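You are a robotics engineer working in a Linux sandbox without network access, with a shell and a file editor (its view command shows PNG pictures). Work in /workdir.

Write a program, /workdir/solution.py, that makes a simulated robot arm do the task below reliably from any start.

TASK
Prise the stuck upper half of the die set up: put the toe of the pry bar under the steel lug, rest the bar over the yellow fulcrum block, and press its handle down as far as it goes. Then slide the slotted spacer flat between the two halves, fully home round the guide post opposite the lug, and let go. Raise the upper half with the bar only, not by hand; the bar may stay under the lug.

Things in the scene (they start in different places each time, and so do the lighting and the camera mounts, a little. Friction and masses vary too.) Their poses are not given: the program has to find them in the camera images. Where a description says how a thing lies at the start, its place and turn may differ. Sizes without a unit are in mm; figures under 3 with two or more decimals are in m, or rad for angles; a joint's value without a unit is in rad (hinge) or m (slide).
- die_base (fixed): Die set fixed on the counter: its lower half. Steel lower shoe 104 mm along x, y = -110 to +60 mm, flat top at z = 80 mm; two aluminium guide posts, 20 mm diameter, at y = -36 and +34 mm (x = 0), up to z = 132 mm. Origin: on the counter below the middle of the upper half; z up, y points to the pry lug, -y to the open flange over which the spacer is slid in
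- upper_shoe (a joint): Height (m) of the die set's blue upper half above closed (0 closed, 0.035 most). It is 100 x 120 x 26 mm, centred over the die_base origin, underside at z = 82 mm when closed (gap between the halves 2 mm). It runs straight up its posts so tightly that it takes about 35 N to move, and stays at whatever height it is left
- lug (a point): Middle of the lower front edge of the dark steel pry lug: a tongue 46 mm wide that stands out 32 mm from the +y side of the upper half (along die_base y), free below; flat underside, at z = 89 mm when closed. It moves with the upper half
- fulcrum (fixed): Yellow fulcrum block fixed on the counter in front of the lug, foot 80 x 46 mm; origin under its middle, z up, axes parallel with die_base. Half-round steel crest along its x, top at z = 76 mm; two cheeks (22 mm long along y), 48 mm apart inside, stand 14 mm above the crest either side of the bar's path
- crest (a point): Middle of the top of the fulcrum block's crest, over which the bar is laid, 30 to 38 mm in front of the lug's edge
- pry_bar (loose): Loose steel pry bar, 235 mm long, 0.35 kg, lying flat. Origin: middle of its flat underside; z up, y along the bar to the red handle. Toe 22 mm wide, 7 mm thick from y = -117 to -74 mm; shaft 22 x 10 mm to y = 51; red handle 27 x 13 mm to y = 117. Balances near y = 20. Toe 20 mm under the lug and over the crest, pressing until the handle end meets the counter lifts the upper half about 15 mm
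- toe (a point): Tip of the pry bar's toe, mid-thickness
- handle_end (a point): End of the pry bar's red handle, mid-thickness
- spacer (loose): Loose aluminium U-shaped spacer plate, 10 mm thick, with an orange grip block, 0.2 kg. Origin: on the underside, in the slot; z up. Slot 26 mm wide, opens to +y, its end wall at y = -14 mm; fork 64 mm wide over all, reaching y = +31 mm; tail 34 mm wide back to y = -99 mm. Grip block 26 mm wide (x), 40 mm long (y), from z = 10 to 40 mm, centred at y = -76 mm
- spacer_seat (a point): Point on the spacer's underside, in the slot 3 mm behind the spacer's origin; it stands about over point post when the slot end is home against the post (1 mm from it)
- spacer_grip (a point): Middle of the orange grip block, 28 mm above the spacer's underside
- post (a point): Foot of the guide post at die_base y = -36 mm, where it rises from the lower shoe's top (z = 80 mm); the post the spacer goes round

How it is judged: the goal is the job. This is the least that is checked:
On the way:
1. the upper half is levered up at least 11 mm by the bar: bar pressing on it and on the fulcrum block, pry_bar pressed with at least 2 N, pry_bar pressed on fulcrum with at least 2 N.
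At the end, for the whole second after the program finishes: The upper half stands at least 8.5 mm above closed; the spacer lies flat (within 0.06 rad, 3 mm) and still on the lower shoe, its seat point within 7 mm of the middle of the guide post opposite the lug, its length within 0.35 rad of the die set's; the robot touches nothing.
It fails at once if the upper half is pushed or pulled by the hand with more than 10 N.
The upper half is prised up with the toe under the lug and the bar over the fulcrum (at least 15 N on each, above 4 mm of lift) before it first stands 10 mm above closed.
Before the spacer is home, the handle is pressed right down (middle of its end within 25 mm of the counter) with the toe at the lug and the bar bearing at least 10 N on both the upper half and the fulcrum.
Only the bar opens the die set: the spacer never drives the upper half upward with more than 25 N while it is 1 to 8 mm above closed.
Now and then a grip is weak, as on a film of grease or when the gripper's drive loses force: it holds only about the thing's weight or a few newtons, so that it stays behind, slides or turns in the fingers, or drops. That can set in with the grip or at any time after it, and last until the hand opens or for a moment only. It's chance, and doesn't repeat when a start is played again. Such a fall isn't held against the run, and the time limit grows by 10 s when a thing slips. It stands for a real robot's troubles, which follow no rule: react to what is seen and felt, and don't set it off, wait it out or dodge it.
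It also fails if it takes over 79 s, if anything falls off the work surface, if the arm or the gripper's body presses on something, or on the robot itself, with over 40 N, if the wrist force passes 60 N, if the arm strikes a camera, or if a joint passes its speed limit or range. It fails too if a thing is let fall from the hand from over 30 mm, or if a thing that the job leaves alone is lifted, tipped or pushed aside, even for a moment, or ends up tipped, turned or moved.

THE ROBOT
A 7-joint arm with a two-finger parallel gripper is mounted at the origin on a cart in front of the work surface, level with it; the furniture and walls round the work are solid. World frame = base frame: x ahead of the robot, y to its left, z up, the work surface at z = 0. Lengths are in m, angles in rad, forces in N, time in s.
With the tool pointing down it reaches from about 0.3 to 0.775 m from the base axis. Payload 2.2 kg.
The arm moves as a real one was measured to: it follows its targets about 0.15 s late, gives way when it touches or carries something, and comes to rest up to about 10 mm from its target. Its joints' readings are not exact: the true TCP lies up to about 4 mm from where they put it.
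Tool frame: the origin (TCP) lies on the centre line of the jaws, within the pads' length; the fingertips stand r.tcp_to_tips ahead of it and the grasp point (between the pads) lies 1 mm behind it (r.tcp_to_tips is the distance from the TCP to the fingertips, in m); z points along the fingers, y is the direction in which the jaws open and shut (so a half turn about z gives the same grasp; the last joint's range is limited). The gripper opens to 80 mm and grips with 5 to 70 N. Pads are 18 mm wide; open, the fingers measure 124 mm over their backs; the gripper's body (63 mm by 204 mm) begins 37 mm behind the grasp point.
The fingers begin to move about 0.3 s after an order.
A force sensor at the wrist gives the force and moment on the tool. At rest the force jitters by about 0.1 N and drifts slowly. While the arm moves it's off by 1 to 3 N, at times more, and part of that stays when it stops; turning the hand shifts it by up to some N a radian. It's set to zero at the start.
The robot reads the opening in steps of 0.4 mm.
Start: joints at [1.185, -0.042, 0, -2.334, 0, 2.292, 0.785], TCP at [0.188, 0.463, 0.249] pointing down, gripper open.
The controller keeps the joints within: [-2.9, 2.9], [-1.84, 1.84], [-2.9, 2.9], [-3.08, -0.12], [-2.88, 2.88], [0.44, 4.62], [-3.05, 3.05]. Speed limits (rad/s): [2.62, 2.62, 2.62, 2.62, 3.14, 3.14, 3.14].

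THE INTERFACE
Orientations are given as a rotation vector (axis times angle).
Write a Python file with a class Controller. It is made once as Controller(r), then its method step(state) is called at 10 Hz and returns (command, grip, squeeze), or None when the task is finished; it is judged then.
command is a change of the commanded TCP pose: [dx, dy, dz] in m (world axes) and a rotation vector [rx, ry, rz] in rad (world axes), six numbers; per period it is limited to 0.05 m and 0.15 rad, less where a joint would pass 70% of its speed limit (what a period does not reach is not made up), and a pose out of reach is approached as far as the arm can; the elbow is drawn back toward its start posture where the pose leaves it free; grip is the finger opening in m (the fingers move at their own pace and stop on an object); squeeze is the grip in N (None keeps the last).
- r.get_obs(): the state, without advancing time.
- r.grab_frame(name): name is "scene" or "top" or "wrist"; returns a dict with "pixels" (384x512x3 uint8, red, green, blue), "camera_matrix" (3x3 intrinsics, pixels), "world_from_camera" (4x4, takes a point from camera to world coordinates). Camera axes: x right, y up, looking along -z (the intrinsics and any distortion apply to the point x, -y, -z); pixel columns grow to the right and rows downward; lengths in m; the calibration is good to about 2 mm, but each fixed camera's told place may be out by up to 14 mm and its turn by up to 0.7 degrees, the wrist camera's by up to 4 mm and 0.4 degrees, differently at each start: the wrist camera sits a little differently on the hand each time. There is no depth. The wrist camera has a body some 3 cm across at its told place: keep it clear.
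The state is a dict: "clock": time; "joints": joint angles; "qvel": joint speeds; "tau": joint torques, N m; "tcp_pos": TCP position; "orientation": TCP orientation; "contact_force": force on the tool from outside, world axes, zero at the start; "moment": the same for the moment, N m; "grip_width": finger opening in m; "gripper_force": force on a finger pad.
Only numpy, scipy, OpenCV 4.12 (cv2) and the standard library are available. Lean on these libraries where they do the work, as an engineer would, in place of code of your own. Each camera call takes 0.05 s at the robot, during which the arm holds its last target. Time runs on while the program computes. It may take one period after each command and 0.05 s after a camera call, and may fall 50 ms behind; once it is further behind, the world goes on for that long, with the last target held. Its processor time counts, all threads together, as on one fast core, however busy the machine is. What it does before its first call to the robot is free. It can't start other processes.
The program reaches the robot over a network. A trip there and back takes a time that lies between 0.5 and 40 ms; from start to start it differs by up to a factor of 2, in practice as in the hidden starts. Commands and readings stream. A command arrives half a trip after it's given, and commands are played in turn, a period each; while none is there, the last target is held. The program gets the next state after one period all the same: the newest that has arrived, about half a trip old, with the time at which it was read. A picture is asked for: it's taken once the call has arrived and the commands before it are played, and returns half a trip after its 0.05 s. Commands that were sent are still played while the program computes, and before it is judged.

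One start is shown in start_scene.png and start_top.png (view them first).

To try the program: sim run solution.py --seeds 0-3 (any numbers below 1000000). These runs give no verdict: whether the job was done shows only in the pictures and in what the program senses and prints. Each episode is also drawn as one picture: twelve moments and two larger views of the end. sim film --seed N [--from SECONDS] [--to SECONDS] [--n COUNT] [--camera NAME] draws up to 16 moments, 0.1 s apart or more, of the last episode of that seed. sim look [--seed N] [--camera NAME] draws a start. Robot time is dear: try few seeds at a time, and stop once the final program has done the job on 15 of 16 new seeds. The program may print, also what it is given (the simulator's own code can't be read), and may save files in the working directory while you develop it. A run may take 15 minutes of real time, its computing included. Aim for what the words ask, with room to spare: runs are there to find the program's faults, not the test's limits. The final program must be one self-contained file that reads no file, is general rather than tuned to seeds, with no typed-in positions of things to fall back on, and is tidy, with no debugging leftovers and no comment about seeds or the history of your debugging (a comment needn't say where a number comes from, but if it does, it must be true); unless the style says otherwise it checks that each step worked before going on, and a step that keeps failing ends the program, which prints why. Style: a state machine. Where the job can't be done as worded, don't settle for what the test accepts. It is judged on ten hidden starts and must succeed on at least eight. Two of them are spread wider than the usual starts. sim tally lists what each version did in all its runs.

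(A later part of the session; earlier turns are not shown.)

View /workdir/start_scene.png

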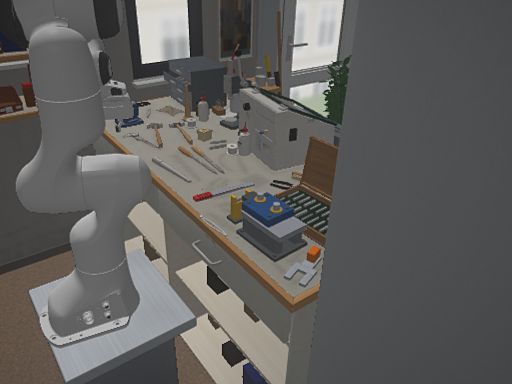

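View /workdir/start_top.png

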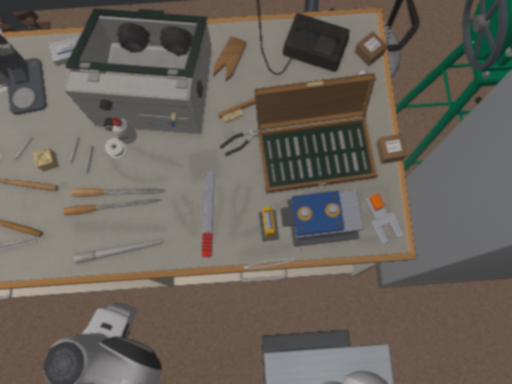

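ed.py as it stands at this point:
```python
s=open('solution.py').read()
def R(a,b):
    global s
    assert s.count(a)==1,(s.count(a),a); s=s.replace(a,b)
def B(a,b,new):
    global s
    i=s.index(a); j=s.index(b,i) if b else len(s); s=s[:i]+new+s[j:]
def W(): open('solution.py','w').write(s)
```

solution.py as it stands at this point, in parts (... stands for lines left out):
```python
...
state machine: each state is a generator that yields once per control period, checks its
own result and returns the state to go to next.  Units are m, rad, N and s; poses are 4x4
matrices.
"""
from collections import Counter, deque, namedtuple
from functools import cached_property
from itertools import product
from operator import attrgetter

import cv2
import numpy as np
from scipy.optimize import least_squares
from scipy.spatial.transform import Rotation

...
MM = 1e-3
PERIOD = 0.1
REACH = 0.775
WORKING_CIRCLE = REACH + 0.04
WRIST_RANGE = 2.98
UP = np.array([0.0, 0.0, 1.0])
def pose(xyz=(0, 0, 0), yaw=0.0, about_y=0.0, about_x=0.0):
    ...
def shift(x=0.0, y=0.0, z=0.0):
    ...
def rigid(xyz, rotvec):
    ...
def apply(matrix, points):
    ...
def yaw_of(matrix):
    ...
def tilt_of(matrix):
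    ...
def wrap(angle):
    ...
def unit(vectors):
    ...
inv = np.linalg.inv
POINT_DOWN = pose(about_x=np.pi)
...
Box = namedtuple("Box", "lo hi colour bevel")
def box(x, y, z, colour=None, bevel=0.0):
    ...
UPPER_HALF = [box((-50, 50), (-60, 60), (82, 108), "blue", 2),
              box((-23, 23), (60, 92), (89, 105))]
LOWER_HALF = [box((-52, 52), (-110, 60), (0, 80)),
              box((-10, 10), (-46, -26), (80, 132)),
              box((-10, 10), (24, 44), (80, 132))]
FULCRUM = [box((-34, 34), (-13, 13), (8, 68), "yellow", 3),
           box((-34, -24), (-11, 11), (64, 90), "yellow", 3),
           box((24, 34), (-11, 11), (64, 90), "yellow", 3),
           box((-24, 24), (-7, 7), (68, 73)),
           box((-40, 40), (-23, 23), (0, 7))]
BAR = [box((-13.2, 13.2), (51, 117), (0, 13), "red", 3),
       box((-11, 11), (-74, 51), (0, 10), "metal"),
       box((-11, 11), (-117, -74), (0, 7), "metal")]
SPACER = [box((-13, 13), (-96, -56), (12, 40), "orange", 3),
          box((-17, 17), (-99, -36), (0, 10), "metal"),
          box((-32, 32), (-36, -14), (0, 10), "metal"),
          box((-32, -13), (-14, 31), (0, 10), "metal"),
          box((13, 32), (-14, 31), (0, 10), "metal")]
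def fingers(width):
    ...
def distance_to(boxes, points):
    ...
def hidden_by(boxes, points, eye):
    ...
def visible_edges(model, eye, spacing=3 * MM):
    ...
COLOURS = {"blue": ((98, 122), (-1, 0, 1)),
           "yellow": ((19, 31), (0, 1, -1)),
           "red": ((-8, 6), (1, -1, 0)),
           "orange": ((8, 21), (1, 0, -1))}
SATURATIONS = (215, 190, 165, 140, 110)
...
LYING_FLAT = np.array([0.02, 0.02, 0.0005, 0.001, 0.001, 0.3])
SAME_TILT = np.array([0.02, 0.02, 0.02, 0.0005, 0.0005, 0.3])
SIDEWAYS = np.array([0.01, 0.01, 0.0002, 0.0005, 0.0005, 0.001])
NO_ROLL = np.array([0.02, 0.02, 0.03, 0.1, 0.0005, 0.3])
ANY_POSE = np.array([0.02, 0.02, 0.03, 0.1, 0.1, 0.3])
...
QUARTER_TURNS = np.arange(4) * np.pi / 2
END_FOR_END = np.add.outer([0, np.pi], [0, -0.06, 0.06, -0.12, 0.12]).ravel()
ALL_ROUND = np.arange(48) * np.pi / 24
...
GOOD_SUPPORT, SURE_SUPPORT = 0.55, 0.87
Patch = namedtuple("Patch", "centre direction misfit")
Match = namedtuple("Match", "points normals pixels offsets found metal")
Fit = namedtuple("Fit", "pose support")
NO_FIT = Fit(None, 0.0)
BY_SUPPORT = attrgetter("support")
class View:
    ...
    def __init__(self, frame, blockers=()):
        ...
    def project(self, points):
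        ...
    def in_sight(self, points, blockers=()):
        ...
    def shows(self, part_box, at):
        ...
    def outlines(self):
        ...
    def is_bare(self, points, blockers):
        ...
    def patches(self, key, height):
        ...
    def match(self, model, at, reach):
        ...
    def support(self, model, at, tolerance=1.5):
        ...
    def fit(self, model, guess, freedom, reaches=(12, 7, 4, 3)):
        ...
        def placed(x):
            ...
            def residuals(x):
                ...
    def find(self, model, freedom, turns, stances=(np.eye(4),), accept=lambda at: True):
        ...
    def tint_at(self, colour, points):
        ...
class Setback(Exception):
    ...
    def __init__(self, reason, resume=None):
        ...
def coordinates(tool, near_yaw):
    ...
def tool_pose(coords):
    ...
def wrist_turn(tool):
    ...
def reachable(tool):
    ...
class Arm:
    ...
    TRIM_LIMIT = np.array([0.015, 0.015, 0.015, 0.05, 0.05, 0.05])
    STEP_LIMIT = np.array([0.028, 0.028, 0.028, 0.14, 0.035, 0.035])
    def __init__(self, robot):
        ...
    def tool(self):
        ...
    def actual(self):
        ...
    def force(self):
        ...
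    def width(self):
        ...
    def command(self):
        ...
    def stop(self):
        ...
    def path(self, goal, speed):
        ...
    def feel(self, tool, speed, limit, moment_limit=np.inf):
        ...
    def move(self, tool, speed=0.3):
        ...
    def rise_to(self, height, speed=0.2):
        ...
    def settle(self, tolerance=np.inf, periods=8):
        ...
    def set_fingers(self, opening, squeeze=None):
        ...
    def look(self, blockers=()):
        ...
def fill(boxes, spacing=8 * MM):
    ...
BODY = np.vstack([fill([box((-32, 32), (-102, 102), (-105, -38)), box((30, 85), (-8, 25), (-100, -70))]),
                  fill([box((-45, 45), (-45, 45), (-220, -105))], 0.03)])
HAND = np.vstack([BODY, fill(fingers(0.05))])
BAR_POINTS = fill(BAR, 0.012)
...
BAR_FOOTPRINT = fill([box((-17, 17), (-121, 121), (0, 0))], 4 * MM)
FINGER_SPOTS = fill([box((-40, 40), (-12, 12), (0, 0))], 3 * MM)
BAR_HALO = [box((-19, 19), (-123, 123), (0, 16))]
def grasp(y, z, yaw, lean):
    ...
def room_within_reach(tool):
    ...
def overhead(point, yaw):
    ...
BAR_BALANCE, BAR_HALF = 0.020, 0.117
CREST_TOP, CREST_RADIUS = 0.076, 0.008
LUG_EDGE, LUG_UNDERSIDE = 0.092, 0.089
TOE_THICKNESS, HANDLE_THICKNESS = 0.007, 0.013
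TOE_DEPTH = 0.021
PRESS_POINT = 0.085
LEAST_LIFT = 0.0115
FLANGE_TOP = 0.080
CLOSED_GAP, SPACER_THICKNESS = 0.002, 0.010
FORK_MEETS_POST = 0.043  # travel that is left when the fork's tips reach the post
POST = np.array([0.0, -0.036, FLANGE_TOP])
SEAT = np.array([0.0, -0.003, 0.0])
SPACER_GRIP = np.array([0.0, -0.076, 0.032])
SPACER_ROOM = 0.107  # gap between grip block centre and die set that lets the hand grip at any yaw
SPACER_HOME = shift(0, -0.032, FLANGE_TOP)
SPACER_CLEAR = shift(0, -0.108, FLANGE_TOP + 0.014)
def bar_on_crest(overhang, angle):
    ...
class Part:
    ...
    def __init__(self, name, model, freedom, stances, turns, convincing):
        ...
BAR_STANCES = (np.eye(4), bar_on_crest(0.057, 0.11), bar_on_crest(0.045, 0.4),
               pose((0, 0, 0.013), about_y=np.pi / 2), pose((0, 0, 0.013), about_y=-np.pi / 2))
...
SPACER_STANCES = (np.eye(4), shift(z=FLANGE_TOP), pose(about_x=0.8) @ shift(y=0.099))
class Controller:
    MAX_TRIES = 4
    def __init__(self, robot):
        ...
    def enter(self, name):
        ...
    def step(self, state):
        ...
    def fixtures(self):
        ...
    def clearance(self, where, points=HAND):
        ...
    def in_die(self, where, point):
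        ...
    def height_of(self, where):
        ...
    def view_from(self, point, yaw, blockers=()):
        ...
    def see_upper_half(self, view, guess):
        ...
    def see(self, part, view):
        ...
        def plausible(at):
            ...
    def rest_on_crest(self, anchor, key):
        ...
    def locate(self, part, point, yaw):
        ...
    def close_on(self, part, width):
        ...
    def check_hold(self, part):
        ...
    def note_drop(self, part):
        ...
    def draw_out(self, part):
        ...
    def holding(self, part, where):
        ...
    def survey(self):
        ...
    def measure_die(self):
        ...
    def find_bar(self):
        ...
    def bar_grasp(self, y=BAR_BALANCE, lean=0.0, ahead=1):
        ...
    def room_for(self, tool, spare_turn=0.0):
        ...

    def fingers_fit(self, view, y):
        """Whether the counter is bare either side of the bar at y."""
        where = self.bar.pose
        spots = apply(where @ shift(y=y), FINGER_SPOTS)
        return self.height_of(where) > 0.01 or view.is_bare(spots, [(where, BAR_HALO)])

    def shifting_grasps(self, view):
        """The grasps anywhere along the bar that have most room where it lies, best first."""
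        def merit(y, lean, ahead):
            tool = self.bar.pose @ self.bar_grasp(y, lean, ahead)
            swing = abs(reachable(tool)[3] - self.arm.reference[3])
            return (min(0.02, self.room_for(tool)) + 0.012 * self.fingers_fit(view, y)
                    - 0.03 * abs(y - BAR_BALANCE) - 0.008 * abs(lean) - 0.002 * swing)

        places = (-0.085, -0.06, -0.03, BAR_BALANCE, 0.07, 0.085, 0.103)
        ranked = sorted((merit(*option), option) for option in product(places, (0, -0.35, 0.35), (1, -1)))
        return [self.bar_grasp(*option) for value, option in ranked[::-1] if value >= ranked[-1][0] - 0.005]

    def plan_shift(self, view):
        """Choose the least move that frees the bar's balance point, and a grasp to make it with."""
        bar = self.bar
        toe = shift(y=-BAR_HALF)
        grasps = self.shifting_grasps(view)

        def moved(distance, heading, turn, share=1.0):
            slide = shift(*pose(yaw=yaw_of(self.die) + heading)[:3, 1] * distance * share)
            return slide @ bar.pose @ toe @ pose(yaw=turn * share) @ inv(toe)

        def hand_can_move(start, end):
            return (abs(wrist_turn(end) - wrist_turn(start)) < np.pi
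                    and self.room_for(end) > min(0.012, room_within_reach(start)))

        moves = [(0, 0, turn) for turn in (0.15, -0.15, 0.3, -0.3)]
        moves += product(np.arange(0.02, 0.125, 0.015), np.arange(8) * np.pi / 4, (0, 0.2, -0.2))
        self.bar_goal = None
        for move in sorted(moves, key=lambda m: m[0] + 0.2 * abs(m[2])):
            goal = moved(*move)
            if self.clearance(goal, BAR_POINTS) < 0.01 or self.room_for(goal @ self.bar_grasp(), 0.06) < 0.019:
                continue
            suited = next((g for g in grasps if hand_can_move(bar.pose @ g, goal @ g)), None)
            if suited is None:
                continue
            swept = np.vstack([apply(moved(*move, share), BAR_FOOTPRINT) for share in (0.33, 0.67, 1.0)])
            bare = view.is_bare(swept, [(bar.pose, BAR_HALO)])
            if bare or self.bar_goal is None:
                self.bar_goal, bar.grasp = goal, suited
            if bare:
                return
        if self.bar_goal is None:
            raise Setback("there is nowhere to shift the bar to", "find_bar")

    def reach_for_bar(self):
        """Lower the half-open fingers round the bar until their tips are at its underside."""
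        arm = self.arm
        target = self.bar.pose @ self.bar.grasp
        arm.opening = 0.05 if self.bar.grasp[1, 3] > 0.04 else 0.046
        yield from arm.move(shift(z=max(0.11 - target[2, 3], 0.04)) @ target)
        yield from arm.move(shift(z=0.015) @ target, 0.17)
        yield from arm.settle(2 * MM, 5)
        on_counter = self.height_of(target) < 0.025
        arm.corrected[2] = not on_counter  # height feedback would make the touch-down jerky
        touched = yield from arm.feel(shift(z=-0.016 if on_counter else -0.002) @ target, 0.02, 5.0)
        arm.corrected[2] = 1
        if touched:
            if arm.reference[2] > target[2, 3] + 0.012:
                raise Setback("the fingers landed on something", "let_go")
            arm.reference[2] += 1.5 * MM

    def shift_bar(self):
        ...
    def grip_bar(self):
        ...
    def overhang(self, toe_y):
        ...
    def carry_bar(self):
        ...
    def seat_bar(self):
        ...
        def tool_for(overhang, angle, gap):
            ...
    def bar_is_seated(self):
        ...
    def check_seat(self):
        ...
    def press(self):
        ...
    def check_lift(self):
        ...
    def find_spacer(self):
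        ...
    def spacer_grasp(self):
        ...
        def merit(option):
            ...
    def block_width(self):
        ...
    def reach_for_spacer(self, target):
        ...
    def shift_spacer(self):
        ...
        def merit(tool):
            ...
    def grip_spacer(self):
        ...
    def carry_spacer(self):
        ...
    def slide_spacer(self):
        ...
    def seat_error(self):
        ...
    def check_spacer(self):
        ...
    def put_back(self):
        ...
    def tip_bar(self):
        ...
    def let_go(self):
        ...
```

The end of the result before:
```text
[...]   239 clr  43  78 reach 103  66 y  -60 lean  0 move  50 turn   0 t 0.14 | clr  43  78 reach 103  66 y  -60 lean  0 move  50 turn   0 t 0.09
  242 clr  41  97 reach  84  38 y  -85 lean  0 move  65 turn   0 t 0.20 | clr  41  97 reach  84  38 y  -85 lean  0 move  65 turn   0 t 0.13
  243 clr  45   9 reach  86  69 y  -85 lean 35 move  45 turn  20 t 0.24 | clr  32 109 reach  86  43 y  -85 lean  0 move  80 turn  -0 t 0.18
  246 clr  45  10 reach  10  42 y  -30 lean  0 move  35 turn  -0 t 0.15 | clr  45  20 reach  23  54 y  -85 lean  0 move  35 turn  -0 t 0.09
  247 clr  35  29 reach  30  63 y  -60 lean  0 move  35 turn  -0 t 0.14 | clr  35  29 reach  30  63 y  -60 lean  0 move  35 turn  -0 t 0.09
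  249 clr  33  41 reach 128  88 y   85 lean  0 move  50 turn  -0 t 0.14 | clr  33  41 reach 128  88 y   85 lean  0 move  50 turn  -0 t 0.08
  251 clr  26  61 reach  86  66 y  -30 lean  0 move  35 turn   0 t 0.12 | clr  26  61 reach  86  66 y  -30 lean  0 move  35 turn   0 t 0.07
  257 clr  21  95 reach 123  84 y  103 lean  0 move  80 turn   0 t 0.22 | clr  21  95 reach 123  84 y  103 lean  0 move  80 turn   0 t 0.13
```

```bash
cd /workdir && python3 - <<'E'
from ed import *
B('''    def shifting_grasps(self, view):''','''    def reach_for_bar''','''    def shifting_grasps(self, view):
        """The best few grasps anywhere along the bar as it lies, as (merit, grasp) pairs."""
        ranked = []
        places = (-0.085, -0.06, -0.03, BAR_BALANCE, 0.07, 0.085, 0.103)
        for y, lean, ahead in product(places, (0, -0.35, 0.35), (1, -1)):
            option = self.bar_grasp(y, lean, ahead)
            tool = self.bar.pose @ option
            swing = abs(reachable(tool)[3] - self.arm.reference[3])
            merit = (min(0.02, self.room_for(tool)) + 0.012 * self.fingers_fit(view, y)
                     - 0.03 * abs(y - BAR_BALANCE) - 0.008 * abs(lean) - 0.002 * swing)
            if np.isfinite(merit) and self.clearance(tool) > 8 * MM:
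                ranked.append((merit, option))
        return sorted(ranked, key=itemgetter(0), reverse=True)[:8]

    def plan_shift(self, view):
        """Choose a short move that frees the bar's balance point, and a grasp to make it with."""
        bar = self.bar
        toe = shift(y=-BAR_HALF)
        grasps = self.shifting_grasps(view)

        def moved(distance, heading, turn, share=1.0):
            slide = shift(*pose(yaw=yaw_of(self.die) + heading)[:3, 1] * distance * share)
            return slide @ bar.pose @ toe @ pose(yaw=turn * share) @ inv(toe)

        def way_is_bare(move):
            swept = np.vstack([apply(moved(*move, share), BAR_FOOTPRINT) for share in (0.33, 0.67, 1.0)])
            return view.is_bare(swept, [(bar.pose, BAR_HALO)])

        moves = [(0, 0, turn) for turn in (0.15, -0.15, 0.3, -0.3)]
        moves += product(np.arange(0.02, 0.125, 0.015), np.arange(8) * np.pi / 4, (0, 0.2, -0.2))
        plans = []
        for move in moves:
            goal = moved(*move)
            if self.clearance(goal, BAR_POINTS) < 0.01 or self.room_for(goal @ self.bar_grasp(), 0.06) < 0.019:
                continue
            for merit, option in grasps:
                start, end = bar.pose @ option, goal @ option
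                if abs(wrist_turn(end) - wrist_turn(start)) < np.pi and self.room_for(end) > 0.012:
                    plans.append((move[0] + 0.2 * abs(move[2]) - 6 * merit, move, option))
                    break
        if not plans:
            raise Setback("there is nowhere to shift the bar to", "find_bar")
        plans.sort(key=itemgetter(0))
        _, move, bar.grasp = next((plan for plan in plans if way_is_bare(plan[1])), plans[0])
        self.bar_goal = moved(*move)

''')
R("from operator import attrgetter","from operator import attrgetter, itemgetter")
W()
E
python3 t13.py | cut -d'|' -f1,2 | awk -F'|' '{print substr($1,1,62) "|" $2}'
```

```text
50506 clr  50  35 reach  14  33 y  -30 lean  0 move  20 turn  | clr  50  35 reach  14  33 y  -30 lean  0 move  20 turn  -0 t 0.55
48638 clr  22  31 reach   7  28 y   20 lean 35 move  65 turn  | clr  22  31 reach   7  28 y   20 lean 35 move  65 turn  -0 t 0.49
50188 clr  23   0 reach  11  45 y  -30 lean  0 move  35 turn  | clr  23  23 reach  11  55 y  -30 lean  0 move  50 turn   0 t 0.41
48235 clr  32  32 reach 101  55 y  -85 lean  0 move  50 turn  | clr  32  32 reach 101  55 y  -85 lean  0 move  50 turn   0 t 0.46
    3 clr 100  77 reach  25  60 y  -85 lean  0 move  35 turn  | clr 100  77 reach  25  60 y  -85 lean  0 move  35 turn  -0 t 0.42
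    7 clr 111 107 reach  69  86 y   20 lean  0 move  18 turn -| clr 111 107 reach  69  86 y   20 lean  0 move  18 turn -15 t 0.24
    8 clr  23  29 reach  63  37 y  -85 lean  0 move  65 turn  | clr  23  29 reach  63  37 y  -85 lean  0 move  65 turn  -0 t 0.45
   10 clr   0   0 reach   2  48 y  -85 lean  0 move  50 turn  | clr  19  19 reach  -3  43 y  -60 lean  0 move  50 turn  -0 t 0.54
   12 clr  25  39 reach 162 122 y  103 lean 35 move  50 turn  | clr  19  27 reach  46  13 y  -60 lean  0 move  50 turn  -0 t 0.47
   14 clr  45  38 reach  11  44 y  -30 lean  0 move  35 turn  | clr  24  12 reach  21  41 y  -60 lean  0 move  35 turn  30 t 0.74
   16 clr  55  39 reach   8  31 y   70 lean  0 move  19 turn  | clr  55  39 reach   8  31 y   70 lean  0 move  19 turn  20 t 0.39
   19 clr   1   0 reach  10  39 y  -30 lean  0 move  35 turn  | clr  21  21 reach  -5  23 y   20 lean  0 move  35 turn  -0 t 0.34
   21 clr  72  69 reach  25  54 y  -30 lean  0 move  35 turn  | clr  72  69 reach  25  54 y  -30 lean  0 move  35 turn   0 t 0.34
   24 clr  23  18 reach  13  59 y  -60 lean  0 move  50 turn  | clr  23  18 reach  13  59 y  -60 lean  0 move  50 turn  -0 t 0.57
   25 clr  50  26 reach   5  52 y  -60 lean  0 move  50 turn  | clr  46  38 reach  13  16 y  -85 lean 35 move  35 turn  30 t 0.66
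   28 clr   0   0 reach   6  48 y  -60 lean  0 move  55 turn  | clr  74  27 reach -34  21 y   20 lean  0 move  55 turn  20 t 0.38
   36 clr  97  93 reach  22  54 y  -30 lean  0 move  35 turn  | clr  97  93 reach  22  54 y  -30 lean  0 move  35 turn   0 t 0.47
   37 clr  27  75 reach 107  75 y  103 lean 35 move  50 turn  | clr  27  75 reach 107  75 y  103 lean 35 move  50 turn  -0 t 0.45
   39 clr  32  80 reach 129  93 y  103 lean  0 move  65 turn  | clr  32  80 reach 129  93 y  103 lean  0 move  65 turn  -0 t 0.35
   46 clr  21  33 reach 168 161 y  -85 lean  0 move  43 turn  | clr  30  57 reach  43  19 y  103 lean  0 move  43 turn  20 t 0.47
   47 clr  40 102 reach  69  66 y  -60 lean  0 move  65 turn  | clr  40 102 reach  69  66 y  -60 lean  0 move  65 turn   0 t 0.33
  205 clr  14  14 reach  17  48 y  -60 lean  0 move  35 turn  | clr  14  14 reach  17  48 y  -60 lean  0 move  35 turn   0 t 0.42
  207 clr  34  37 reach  77  59 y   70 lean  0 move  35 turn  | clr  34  37 reach  77  59 y   70 lean  0 move  35 turn  -0 t 0.53
  210 clr  29  49 reach 115 103 y  -60 lean  0 move  20 turn  | clr  29  49 reach 115 103 y  -60 lean  0 move  20 turn   0 t 0.47
  214 clr  25  58 reach  68  23 y  -30 lean  0 move  50 turn  | clr  25  58 reach  68  23 y  -30 lean  0 move  50 turn  -0 t 0.49
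  217 clr  11   0 reach  -6  56 y  103 lean  0 move  35 turn -| NOWHERE
  218 clr  20  55 reach 156 113 y  -85 lean  0 move  65 turn  | clr  20  55 reach 156 113 y  -85 lean  0 move  65 turn  -0 t 0.39
  223 clr  44  92 reach 116  72 y  -85 lean  0 move  65 turn  | clr  44  92 reach 116  72 y  -85 lean  0 move  65 turn   0 t 0.36
  225 clr  31  57 reach 104  80 y   70 lean  0 move  35 turn  | clr  31  57 reach 104  80 y   70 lean  0 move  35 turn  -0 t 0.36
  226 clr  40  34 reach  32  65 y  -60 lean  0 move  35 turn  | clr  40  34 reach  32  65 y  -60 lean  0 move  35 turn  -0 t 0.50
  227 clr  72  62 reach  27  60 y  -60 lean  0 move  35 turn  | clr  72  62 reach  27  60 y  -60 lean  0 move  35 turn  -0 t 0.62
  228 clr  16   0 reach   6  50 y  -30 lean  0 move  50 turn  | NOWHERE
  232 clr  85  56 reach  36  69 y  -60 lean  0 move  35 turn  | clr  85  56 reach  36  69 y  -60 lean  0 move  35 turn   0 t 0.42
  235 clr  36  44 reach 131 101 y  103 lean  0 move  35 turn  | clr  36  44 reach 131 101 y  103 lean  0 move  35 turn   0 t 0.45
  239 clr  43  78 reach 103  66 y  -60 lean  0 move  50 turn  | clr  43  78 reach 103  66 y  -60 lean  0 move  50 turn   0 t 0.42
  242 clr  41  97 reach  84  38 y  -85 lean  0 move  65 turn  | clr  41  97 reach  84  38 y  -85 lean  0 move  65 turn   0 t 0.32
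  243 clr  45   9 reach  86  69 y  -85 lean 35 move  45 turn  | clr  32 109 reach  86  43 y  -85 lean  0 move  80 turn  -0 t 0.33
  246 clr  45  10 reach  10  42 y  -30 lean  0 move  35 turn  | clr  45  20 reach  23  54 y  -85 lean  0 move  35 turn  -0 t 0.40
  247 clr  35  29 reach  30  63 y  -60 lean  0 move  35 turn  | clr  35  29 reach  30  63 y  -60 lean  0 move  35 turn  -0 t 0.62
  249 clr  33  41 reach 128  88 y   85 lean  0 move  50 turn  | clr  33  41 reach 128  88 y   85 lean  0 move  50 turn  -0 t 0.39
  251 clr  26  61 reach  86  66 y  -30 lean  0 move  35 turn  | clr  26  61 reach  86  66 y  -30 lean  0 move  35 turn   0 t 0.48
  257 clr  21  95 reach 123  84 y  103 lean  0 move  80 turn  | clr  21  95 reach 123  84 y  103 lean  0 move  80 turn   0 t 0.35
```

```bash
cd /workdir && python3 - <<'E'
from ed import *
R("key=itemgetter(0), reverse=True)[:8]","key=itemgetter(0), reverse=True)")
R('"""The best few grasps anywhere along the bar as it lies, as (merit, grasp) pairs."""','"""The grasps with room anywhere along the bar as it lies: (merit, grasp) pairs, best first."""')
R("self.room_for(end) > 0.012:","self.room_for(end) > 0.017:")
W()
E
python3 t13.py | awk -F'|' '{print substr($1,1,62) "|" $2}'
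```

```text
50506 clr  50  35 reach  14  33 y  -30 lean  0 move  20 turn  | clr  50  35 reach  14  33 y  -30 lean  0 move  20 turn  -0 t 0.69
48638 clr  22  31 reach   7  28 y   20 lean 35 move  65 turn  | clr  22  31 reach   7  28 y   20 lean 35 move  65 turn  -0 t 0.49
50188 clr  23   0 reach  11  45 y  -30 lean  0 move  35 turn  | clr  23  23 reach  11  55 y  -30 lean  0 move  50 turn   0 t 0.44
48235 clr  32  32 reach 101  55 y  -85 lean  0 move  50 turn  | clr  32  32 reach 101  55 y  -85 lean  0 move  50 turn   0 t 0.51
    3 clr 100  77 reach  25  60 y  -85 lean  0 move  35 turn  | clr 100  77 reach  25  60 y  -85 lean  0 move  35 turn  -0 t 0.52
    7 clr 111 107 reach  69  86 y   20 lean  0 move  18 turn -| clr 111 107 reach  69  86 y   20 lean  0 move  18 turn -15 t 0.28
    8 clr  23  29 reach  63  37 y  -85 lean  0 move  65 turn  | clr  23  29 reach  63  37 y  -85 lean  0 move  65 turn  -0 t 0.45
   10 clr   0   0 reach   2  48 y  -85 lean  0 move  50 turn  | clr  19  19 reach  -3  43 y  -60 lean  0 move  50 turn  -0 t 0.61
   12 clr  25  39 reach 162 122 y  103 lean 35 move  50 turn  | clr  25  39 reach 162 122 y  103 lean 35 move  50 turn  -0 t 0.60
   14 clr  45  38 reach  11  44 y  -30 lean  0 move  35 turn  | clr  24  61 reach  21  56 y  -60 lean  0 move  80 turn   0 t 0.92
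   16 clr  55  39 reach   8  31 y   70 lean  0 move  19 turn  | clr  55  39 reach   8  31 y   70 lean  0 move  19 turn  20 t 0.45
   19 clr   1   0 reach  10  39 y  -30 lean  0 move  35 turn  | clr  21  21 reach  -5  23 y   20 lean  0 move  35 turn  -0 t 0.34
   21 clr  72  69 reach  25  54 y  -30 lean  0 move  35 turn  | clr  72  69 reach  25  54 y  -30 lean  0 move  35 turn   0 t 0.36
   24 clr  23  18 reach  13  59 y  -60 lean  0 move  50 turn  | clr  23  18 reach  13  59 y  -60 lean  0 move  50 turn  -0 t 0.89
   25 clr  50  26 reach   5  52 y  -60 lean  0 move  50 turn  | clr  46  23 reach  13  37 y  -85 lean 35 move  43 turn  20 t 0.85
   28 clr   0   0 reach   6  48 y  -60 lean  0 move  55 turn  | clr  74  27 reach -34  21 y   20 lean  0 move  55 turn  20 t 0.32
   36 clr  97  93 reach  22  54 y  -30 lean  0 move  35 turn  | clr  97  93 reach  22  54 y  -30 lean  0 move  35 turn   0 t 0.51
   37 clr  27  75 reach 107  75 y  103 lean 35 move  50 turn  | clr  27  75 reach 107  75 y  103 lean 35 move  50 turn  -0 t 0.43
   39 clr  32  80 reach 129  93 y  103 lean  0 move  65 turn  | clr  32  80 reach 129  93 y  103 lean  0 move  65 turn  -0 t 0.28
   46 clr  21  33 reach 168 161 y  -85 lean  0 move  43 turn  | clr  30  57 reach  43  19 y  103 lean  0 move  43 turn  20 t 0.52
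   47 clr  40 102 reach  69  66 y  -60 lean  0 move  65 turn  | clr  40 102 reach  69  66 y  -60 lean  0 move  65 turn   0 t 0.34
  205 clr  14  14 reach  17  48 y  -60 lean  0 move  35 turn  | clr  43  43 reach   9  38 y  -30 lean  0 move  35 turn   0 t 0.51
  207 clr  34  37 reach  77  59 y   70 lean  0 move  35 turn  | clr  34  37 reach  77  59 y   70 lean  0 move  35 turn  -0 t 0.77
  210 clr  29  49 reach 115 103 y  -60 lean  0 move  20 turn  | clr  29  49 reach 115 103 y  -60 lean  0 move  20 turn   0 t 0.54
  214 clr  25  58 reach  68  23 y  -30 lean  0 move  50 turn  | clr  25  58 reach  68  23 y  -30 lean  0 move  50 turn  -0 t 0.64
  217 clr  11   0 reach  -6  56 y  103 lean  0 move  35 turn -| clr  13  30 reach -20  20 y   20 lean  0 move  35 turn -30 t 0.42
  218 clr  20  55 reach 156 113 y  -85 lean  0 move  65 turn  | clr  20  55 reach 156 113 y  -85 lean  0 move  65 turn  -0 t 0.39
  223 clr  44  92 reach 116  72 y  -85 lean  0 move  65 turn  | clr  44  92 reach 116  72 y  -85 lean  0 move  65 turn   0 t 0.34
  225 clr  31  57 reach 104  80 y   70 lean  0 move  35 turn  | clr  31  57 reach 104  80 y   70 lean  0 move  35 turn  -0 t 0.36
  226 clr  40  34 reach  32  65 y  -60 lean  0 move  35 turn  | clr  40  34 reach  32  65 y  -60 lean  0 move  35 turn  -0 t 0.63
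  227 clr  72  62 reach  27  60 y  -60 lean  0 move  35 turn  | clr  72  62 reach  27  60 y  -60 lean  0 move  35 turn  -0 t 0.57
  228 clr  16   0 reach   6  50 y  -30 lean  0 move  50 turn  | clr  25  20 reach -17  25 y   20 lean  0 move  50 turn  -0 t 0.42
  232 clr  85  56 reach  36  69 y  -60 lean  0 move  35 turn  | clr  85  56 reach  36  69 y  -60 lean  0 move  35 turn   0 t 0.42
  235 clr  36  44 reach 131 101 y  103 lean  0 move  35 turn  | clr  36  44 reach 131 101 y  103 lean  0 move  35 turn   0 t 0.41
  239 clr  43  78 reach 103  66 y  -60 lean  0 move  50 turn  | clr  43  78 reach 103  66 y  -60 lean  0 move  50 turn   0 t 0.36
  242 clr  41  97 reach  84  38 y  -85 lean  0 move  65 turn  | clr  41  97 reach  84  38 y  -85 lean  0 move  65 turn   0 t 0.34
  243 clr  45   9 reach  86  69 y  -85 lean 35 move  45 turn  | clr  32 109 reach  86  43 y  -85 lean  0 move  80 turn  -0 t 0.32
  246 clr  45  10 reach  10  42 y  -30 lean  0 move  35 turn  | clr  45  20 reach  23  54 y  -85 lean  0 move  35 turn  -0 t 0.44
  247 clr  35  29 reach  30  63 y  -60 lean  0 move  35 turn  | clr  35  29 reach  30  63 y  -60 lean  0 move  35 turn  -0 t 0.69
  249 clr  33  41 reach 128  88 y   85 lean  0 move  50 turn  | clr  33  41 reach 128  88 y   85 lean  0 move  50 turn  -0 t 0.34
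  251 clr  26  61 reach  86  66 y  -30 lean  0 move  35 turn  | clr  26  61 reach  86  66 y  -30 lean  0 move  35 turn   0 t 0.51
  257 clr  21  95 reach 123  84 y  103 lean  0 move  80 turn  | clr  21  95 reach 123  84 y  103 lean  0 move  80 turn   0 t 0.34
```

```bash
cd /workdir && cp solution.py keep.py; awk 'length>120' solution.py; python3 -m pyflakes solution.py; sim run solution.py --seeds 28 | grep -v drawn; sim run solution.py --seeds 600-603
```

```text
seed 28: ran (56.39 s, 1.78 s of it while the program computed)
  peaks (forces smoothed over 0.04 s; joint_speed as a share of its limit): {'wrist_N': 29.4, 'joint_speed': 0.42}
  printed:
    Done at 55.0 s: the upper half is up 21.8 mm and the spacer's seat is 1.6 mm from the post.
1 run
seed 600: ran (46.78 s, 0.23 s of it while the program computed)
  peaks (forces smoothed over 0.04 s; joint_speed as a share of its limit): {'wrist_N': 25.25, 'joint_speed': 0.64}
  printed:
    Done at 45.4 s: the upper half is up 22.5 mm and the spacer's seat is 0.8 mm from the post.
seed 601: ran (67.68 s, 2.82 s of it while the program computed)
  peaks (forces smoothed over 0.04 s; joint_speed as a share of its limit): {'wrist_N': 32.45, 'joint_speed': 0.42}
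  printed:
    39.3 s, find_spacer: the spacer lies too close to the die set to be gripped squarely
    Done at 66.3 s: the upper half is up 23.9 mm and the spacer's seat is 2.3 mm from the post.
seed 602: ran (46.82 s, 0.4 s of it while the program computed)
  peaks (forces smoothed over 0.04 s; joint_speed as a share of its limit): {'wrist_N': 30.73, 'joint_speed': 0.55}
  printed:
    Done at 45.4 s: the upper half is up 23.0 mm and the spacer's seat is 0.9 mm from the post.
seed 603: ran (56.43 s, 1.34 s of it while the program computed)
  peaks (forces smoothed over 0.04 s; joint_speed as a share of its limit): {'wrist_N': 33.91, 'joint_speed': 0.4}
  printed:
    Done at 55.0 s: the upper half is up 25.6 mm and the spacer's seat is 1.4 mm from the post.
seed 600 drawn, picture: /workdir/pics/film_79_600.png
seed 601 drawn, picture: /workdir/pics/film_79_601.png
seed 602 drawn, picture: /workdir/pics/film_79_602.png
seed 603 drawn, picture: /workdir/pics/film_79_603.png
4 run
```

```bash
cd /workdir && sim run solution.py --seeds 604-607 | grep -v drawn;  sim run solution.py --seeds 608-611 | grep -v drawn
```

```text
seed 604: ran (46.55 s, 0.24 s of it while the program computed)
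  peaks (forces smoothed over 0.04 s; joint_speed as a share of its limit): {'wrist_N': 23.3, 'joint_speed': 0.5}
  printed:
    Done at 45.1 s: the upper half is up 21.2 mm and the spacer's seat is 0.4 mm from the post.
seed 605: ran (49.97 s, 1.14 s of it while the program computed)
  peaks (forces smoothed over 0.04 s; joint_speed as a share of its limit): {'wrist_N': 30.35, 'joint_speed': 0.45}
  printed:
    Done at 48.6 s: the upper half is up 20.2 mm and the spacer's seat is 2.6 mm from the post.
seed 606: ran (63.13 s, 0.57 s of it while the program computed)
  peaks (forces smoothed over 0.04 s; joint_speed as a share of its limit): {'wrist_N': 31.65, 'joint_speed': 0.58}
  printed:
    14.9 s, seat_bar: the bar did not meet the crest
    Done at 61.7 s: the upper half is up 20.4 mm and the spacer's seat is 0.7 mm from the post.
seed 607: ran (45.94 s, 0.38 s of it while the program computed)
  peaks (forces smoothed over 0.04 s; joint_speed as a share of its limit): {'wrist_N': 30.44, 'joint_speed': 0.59}
  printed:
    Done at 44.5 s: the upper half is up 20.8 mm and the spacer's seat is 2.1 mm from the post.
4 run
seed 608: ran (46.03 s, 0.72 s of it while the program computed)
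  peaks (forces smoothed over 0.04 s; joint_speed as a share of its limit): {'wrist_N': 27.81, 'joint_speed': 0.59}
  printed:
    Done at 44.6 s: the upper half is up 24.1 mm and the spacer's seat is 1.4 mm from the post.
seed 609: ran (49.57 s, 1.01 s of it while the program computed)
  peaks (forces smoothed over 0.04 s; joint_speed as a share of its limit): {'wrist_N': 29.48, 'joint_speed': 0.54}
  printed:
    Done at 48.2 s: the upper half is up 19.9 mm and the spacer's seat is 1.7 mm from the post.
seed 610: ran (45.17 s, 0.36 s of it while the program computed)
  peaks (forces smoothed over 0.04 s; joint_speed as a share of its limit): {'wrist_N': 32.29, 'joint_speed': 0.53}
  printed:
    Done at 43.8 s: the upper half is up 22.8 mm and the spacer's seat is 0.2 mm from the post.
seed 611: ran (46.23 s, 0.91 s of it while the program computed)
  peaks (forces smoothed over 0.04 s; joint_speed as a share of its limit): {'wrist_N': 33.76, 'joint_speed': 0.6}
  printed:
    Done at 44.8 s: the upper half is up 23.2 mm and the spacer's seat is 2.3 mm from the post.
4 run
```

```bash
cd /workdir && sim run solution.py --seeds 612-615 | grep -v drawn; sim film --seed 606 --from 10 --to 25 --n 16 --camera wrist
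```

```text
seed 612: ran (64.39 s, 0.78 s of it while the program computed)
  peaks (forces smoothed over 0.04 s; joint_speed as a share of its limit): {'wrist_N': 27.35, 'joint_speed': 0.53}
  printed:
    19.7 s, carry_bar: the bar slipped out of the fingers
    Done at 63.0 s: the upper half is up 21.5 mm and the spacer's seat is 0.8 mm from the post.
seed 613: ran (64.74 s, 1.03 s of it while the program computed)
  peaks (forces smoothed over 0.04 s; joint_speed as a share of its limit): {'wrist_N': 32.54, 'joint_speed': 0.43}
  printed:
    20.3 s, check_seat: the bar is not lying with its toe under the lug
    Done at 63.3 s: the upper half is up 23.0 mm and the spacer's seat is 1.6 mm from the post.
seed 614: ran (46.26 s, 0.46 s of it while the program computed)
  peaks (forces smoothed over 0.04 s; joint_speed as a share of its limit): {'wrist_N': 26.8, 'joint_speed': 0.53}
  printed:
    Done at 44.9 s: the upper half is up 20.5 mm and the spacer's seat is 0.8 mm from the post.
seed 615: ran (46.44 s, 0.33 s of it while the program computed)
  peaks (forces smoothed over 0.04 s; joint_speed as a share of its limit): {'wrist_N': 31.14, 'joint_speed': 0.55}
  printed:
    Done at 45.0 s: the upper half is up 23.0 mm and the spacer's seat is 1.5 mm from the post.
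4 run
picture: /workdir/pics/part_3_606.png
```

View /workdir/pics/part_3_606.png

```bash
cd /workdir && sim film --seed 613 --from 13 --to 28 --n 16 --camera wrist; python3 - <<'E'
import cv2,glob,os,numpy as np
ims=[]
for s in range(600,616):
    f=max(glob.glob(f'pics/film_*_{s}.png'),key=os.path.getmtime); im=cv2.imread(f)[675:]
    im=cv2.resize(im,None,fx=.5,fy=.5,interpolation=cv2.INTER_AREA); cv2.putText(im,str(s),(5,40),0,.7,(0,0,255),2); ims.append(im)
ims+= [ims[0]*0]*2
cv2.imwrite('m.png',np.vstack([np.hstack(ims[i:i+3]) for i in range(0,18,3)]))
E
sim tally | tail -14
```

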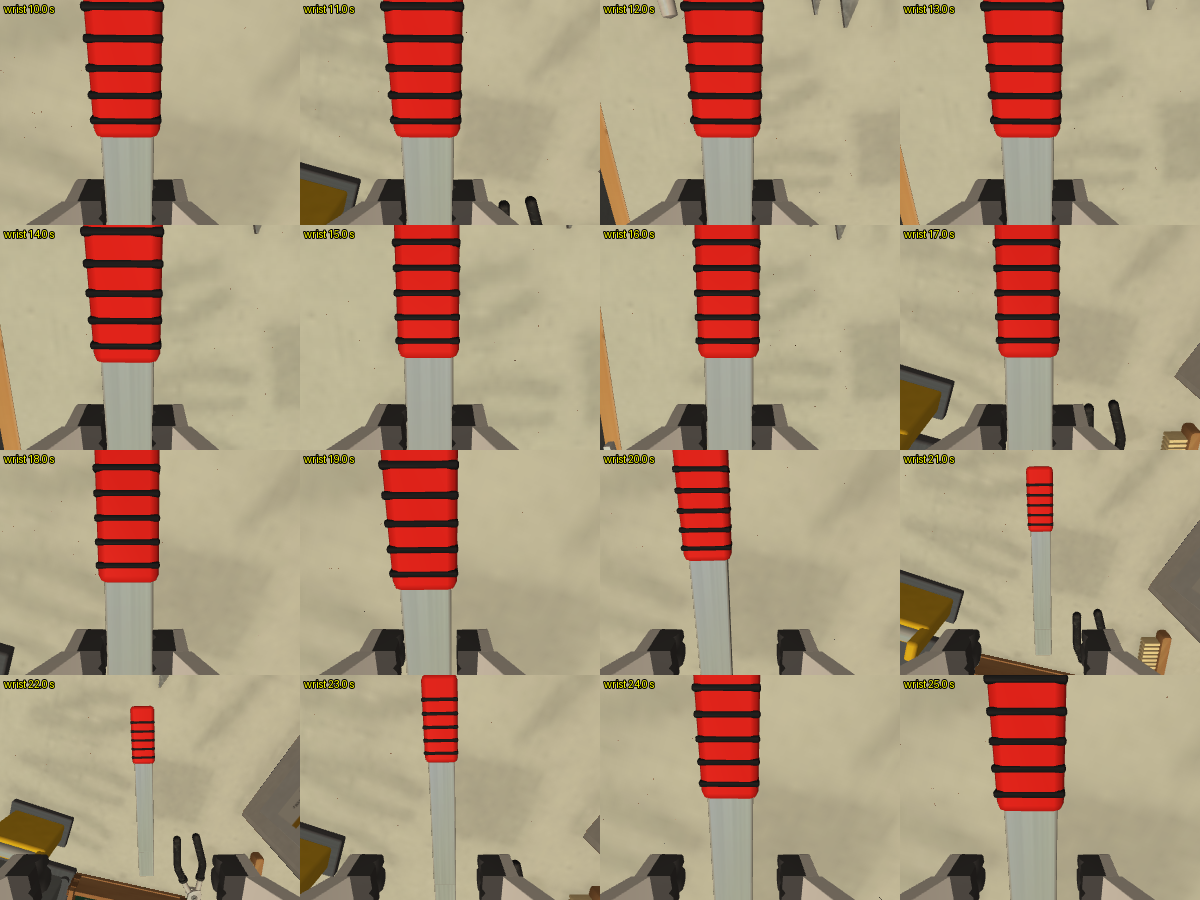

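```text
picture: /workdir/pics/part_4_613.png
versions 1-19: 34 runs
version 20, dev_300.py: 1 runs, on seeds 300; peak wrist force 27 N, highest fall 68 mm
version 21, dev_307.py: 1 runs, on seeds 307; peak wrist force 30 N, highest fall 3 mm
version 22, dev_300.py: 1 runs, on seeds 300; peak wrist force 32 N, highest fall 66 mm
version 23, solution.py: 12 runs, on seeds 400-411; peak wrist force 46 N, highest fall 0 mm
version 24, dev_409.py: 1 runs, on seeds 409; peak wrist force 26 N, highest fall 0 mm
version 25, dev_405.py: 1 runs, on seeds 405; peak wrist force 25 N, highest fall 0 mm
version 26, dev_407.py: 1 runs, on seeds 407; peak wrist force 28 N, highest fall 0 mm
version 27, dev.py: 4 runs, on seeds 304,307,409,507; peak wrist force 34 N, highest fall 58 mm
version 28, solution.py: 8 runs, on seeds 500-507; peak wrist force 34 N, highest fall 0 mm
version 29, dev.py: 2 runs, on seeds 255,507; peak wrist force 32 N, highest fall 0 mm
version 30, dev.py: 8 runs, on seeds 10,16,19,25,28,217,228,243; peak wrist force 2 N, highest fall 0 mm
version 31, solution.py as it stands: 17 runs, on seeds 28,600-615; peak wrist force 34 N, highest fall 0 mm
```

View /workdir/pics/part_4_613.png

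View /workdir/m.png

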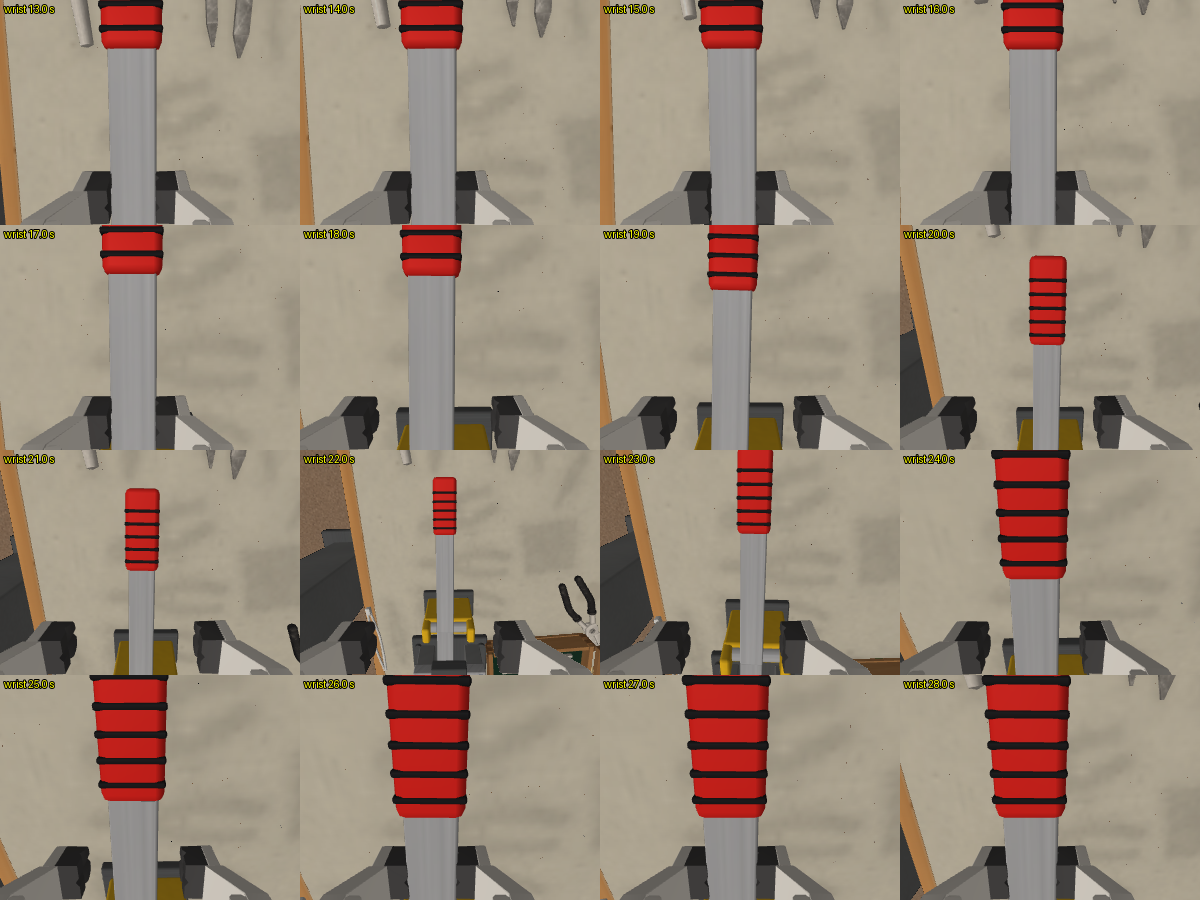

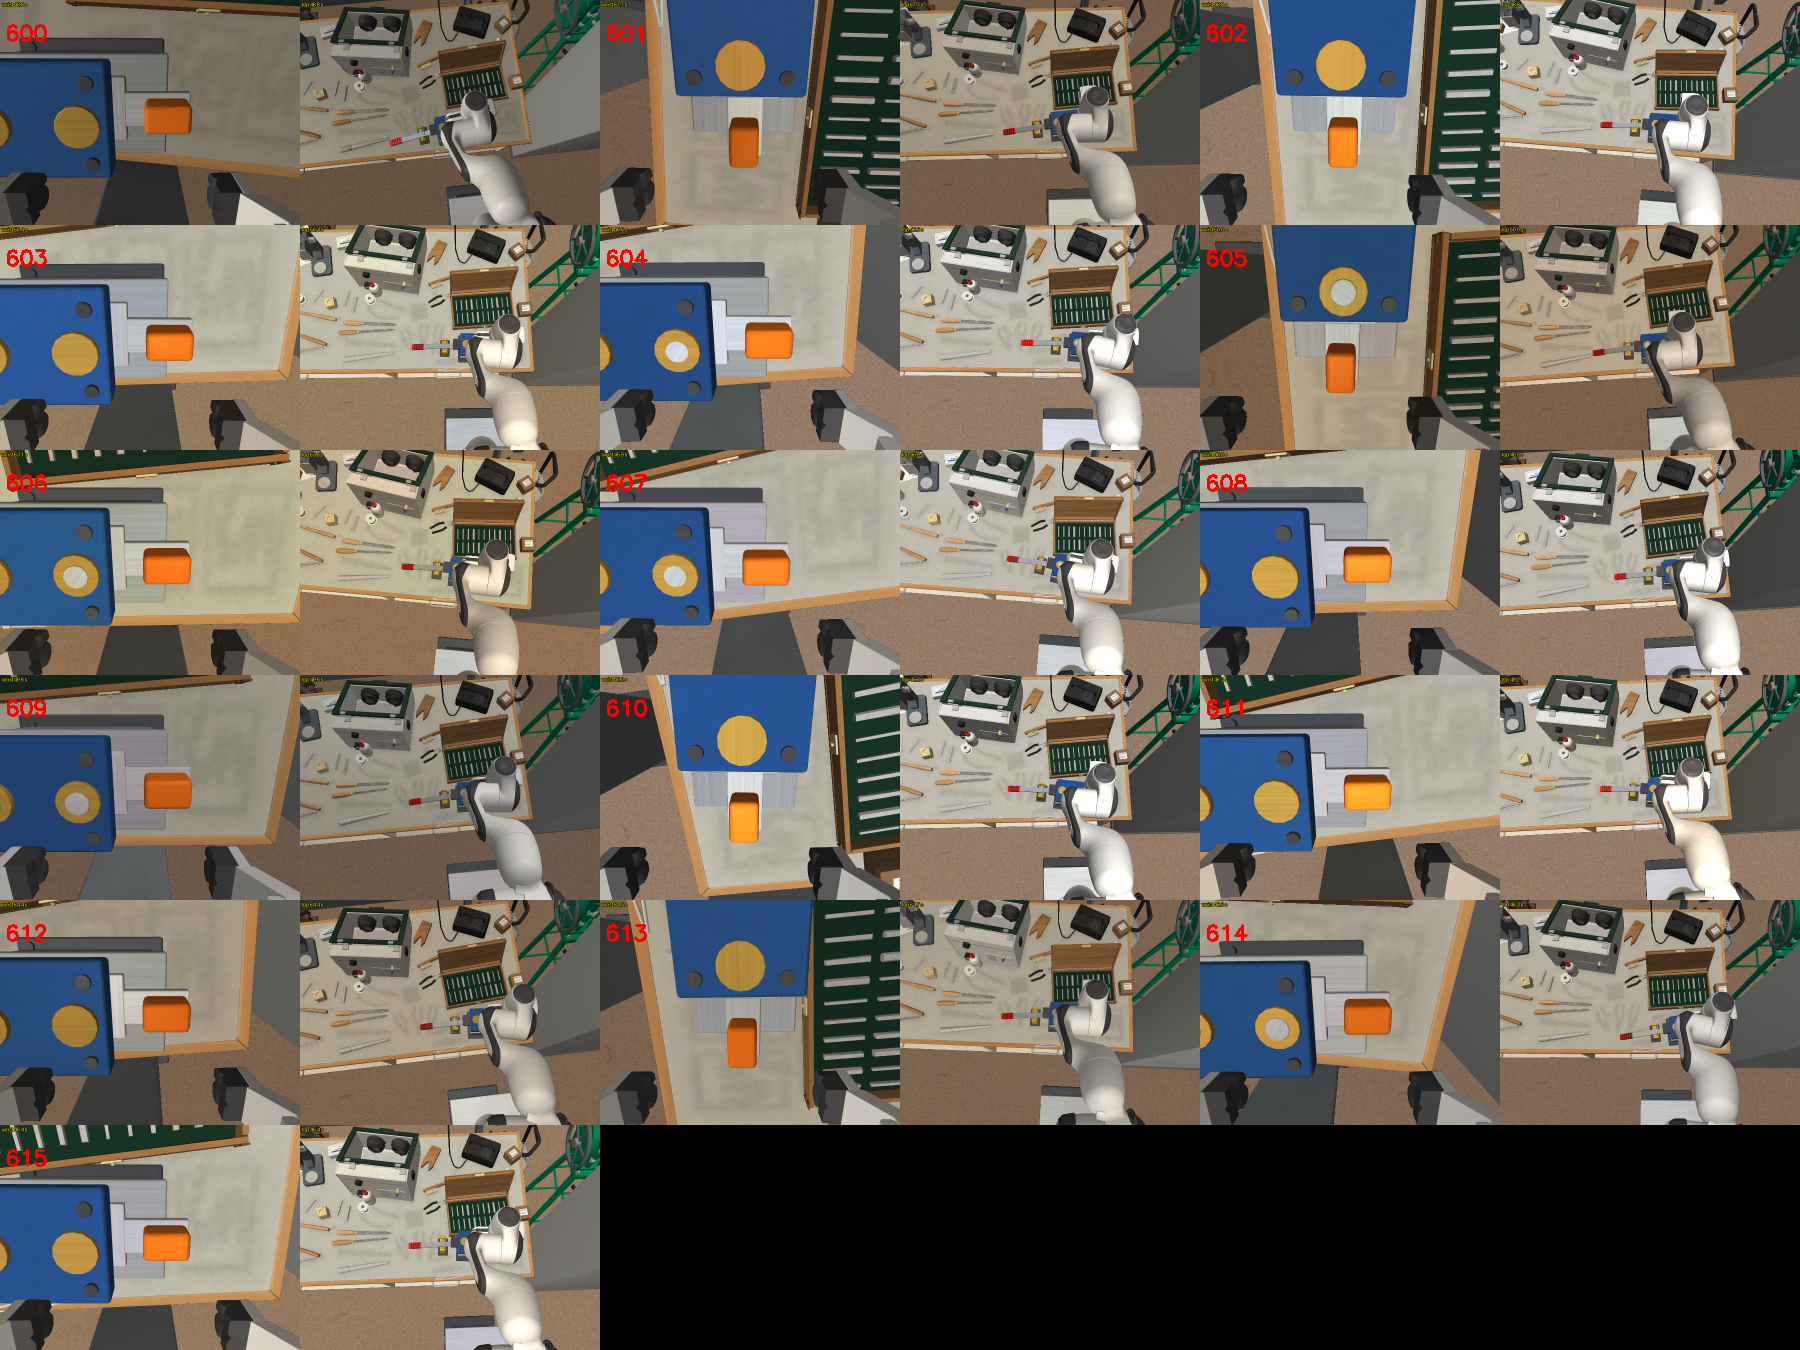

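```bash
cd /workdir && for s in 600 605; do sim film --seed $s --n 2 --camera top; done; python3 - <<'E'
import cv2,glob,os,numpy as np
out=[]
for s in (600,605):
    f=max(glob.glob(f'pics/part_*_{s}.png'),key=os.path.getmtime); im=cv2.imread(f); print(im.shape); out.append(im)
cv2.imwrite('m.png',np.vstack(out))
E
cmp solution.py keep.py && grep -n -i "seed\|debug\|open(" solution.py
```

View /workdir/m.png

```text
picture: /workdir/pics/part_5_600.png
picture: /workdir/pics/part_6_605.png
(450, 1200, 3)
(450, 1200, 3)
```

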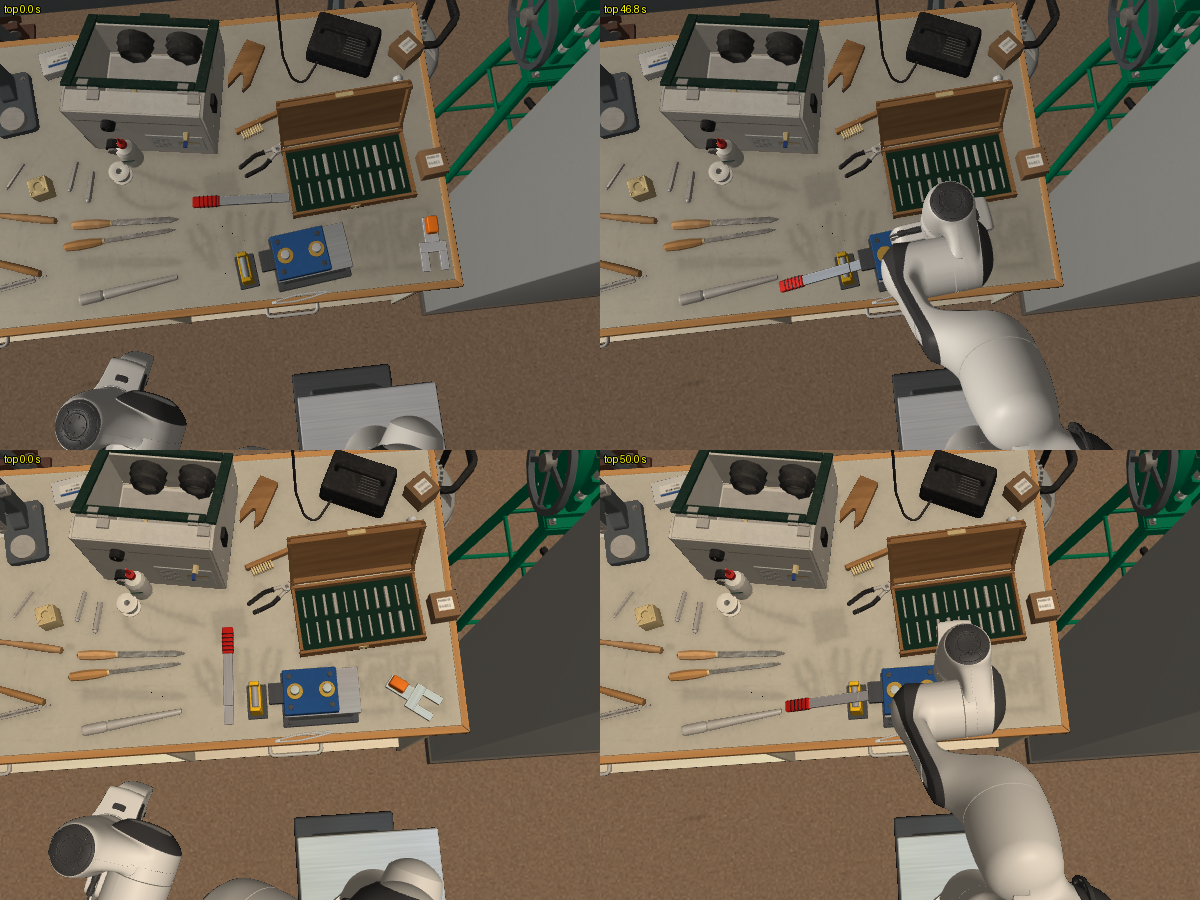

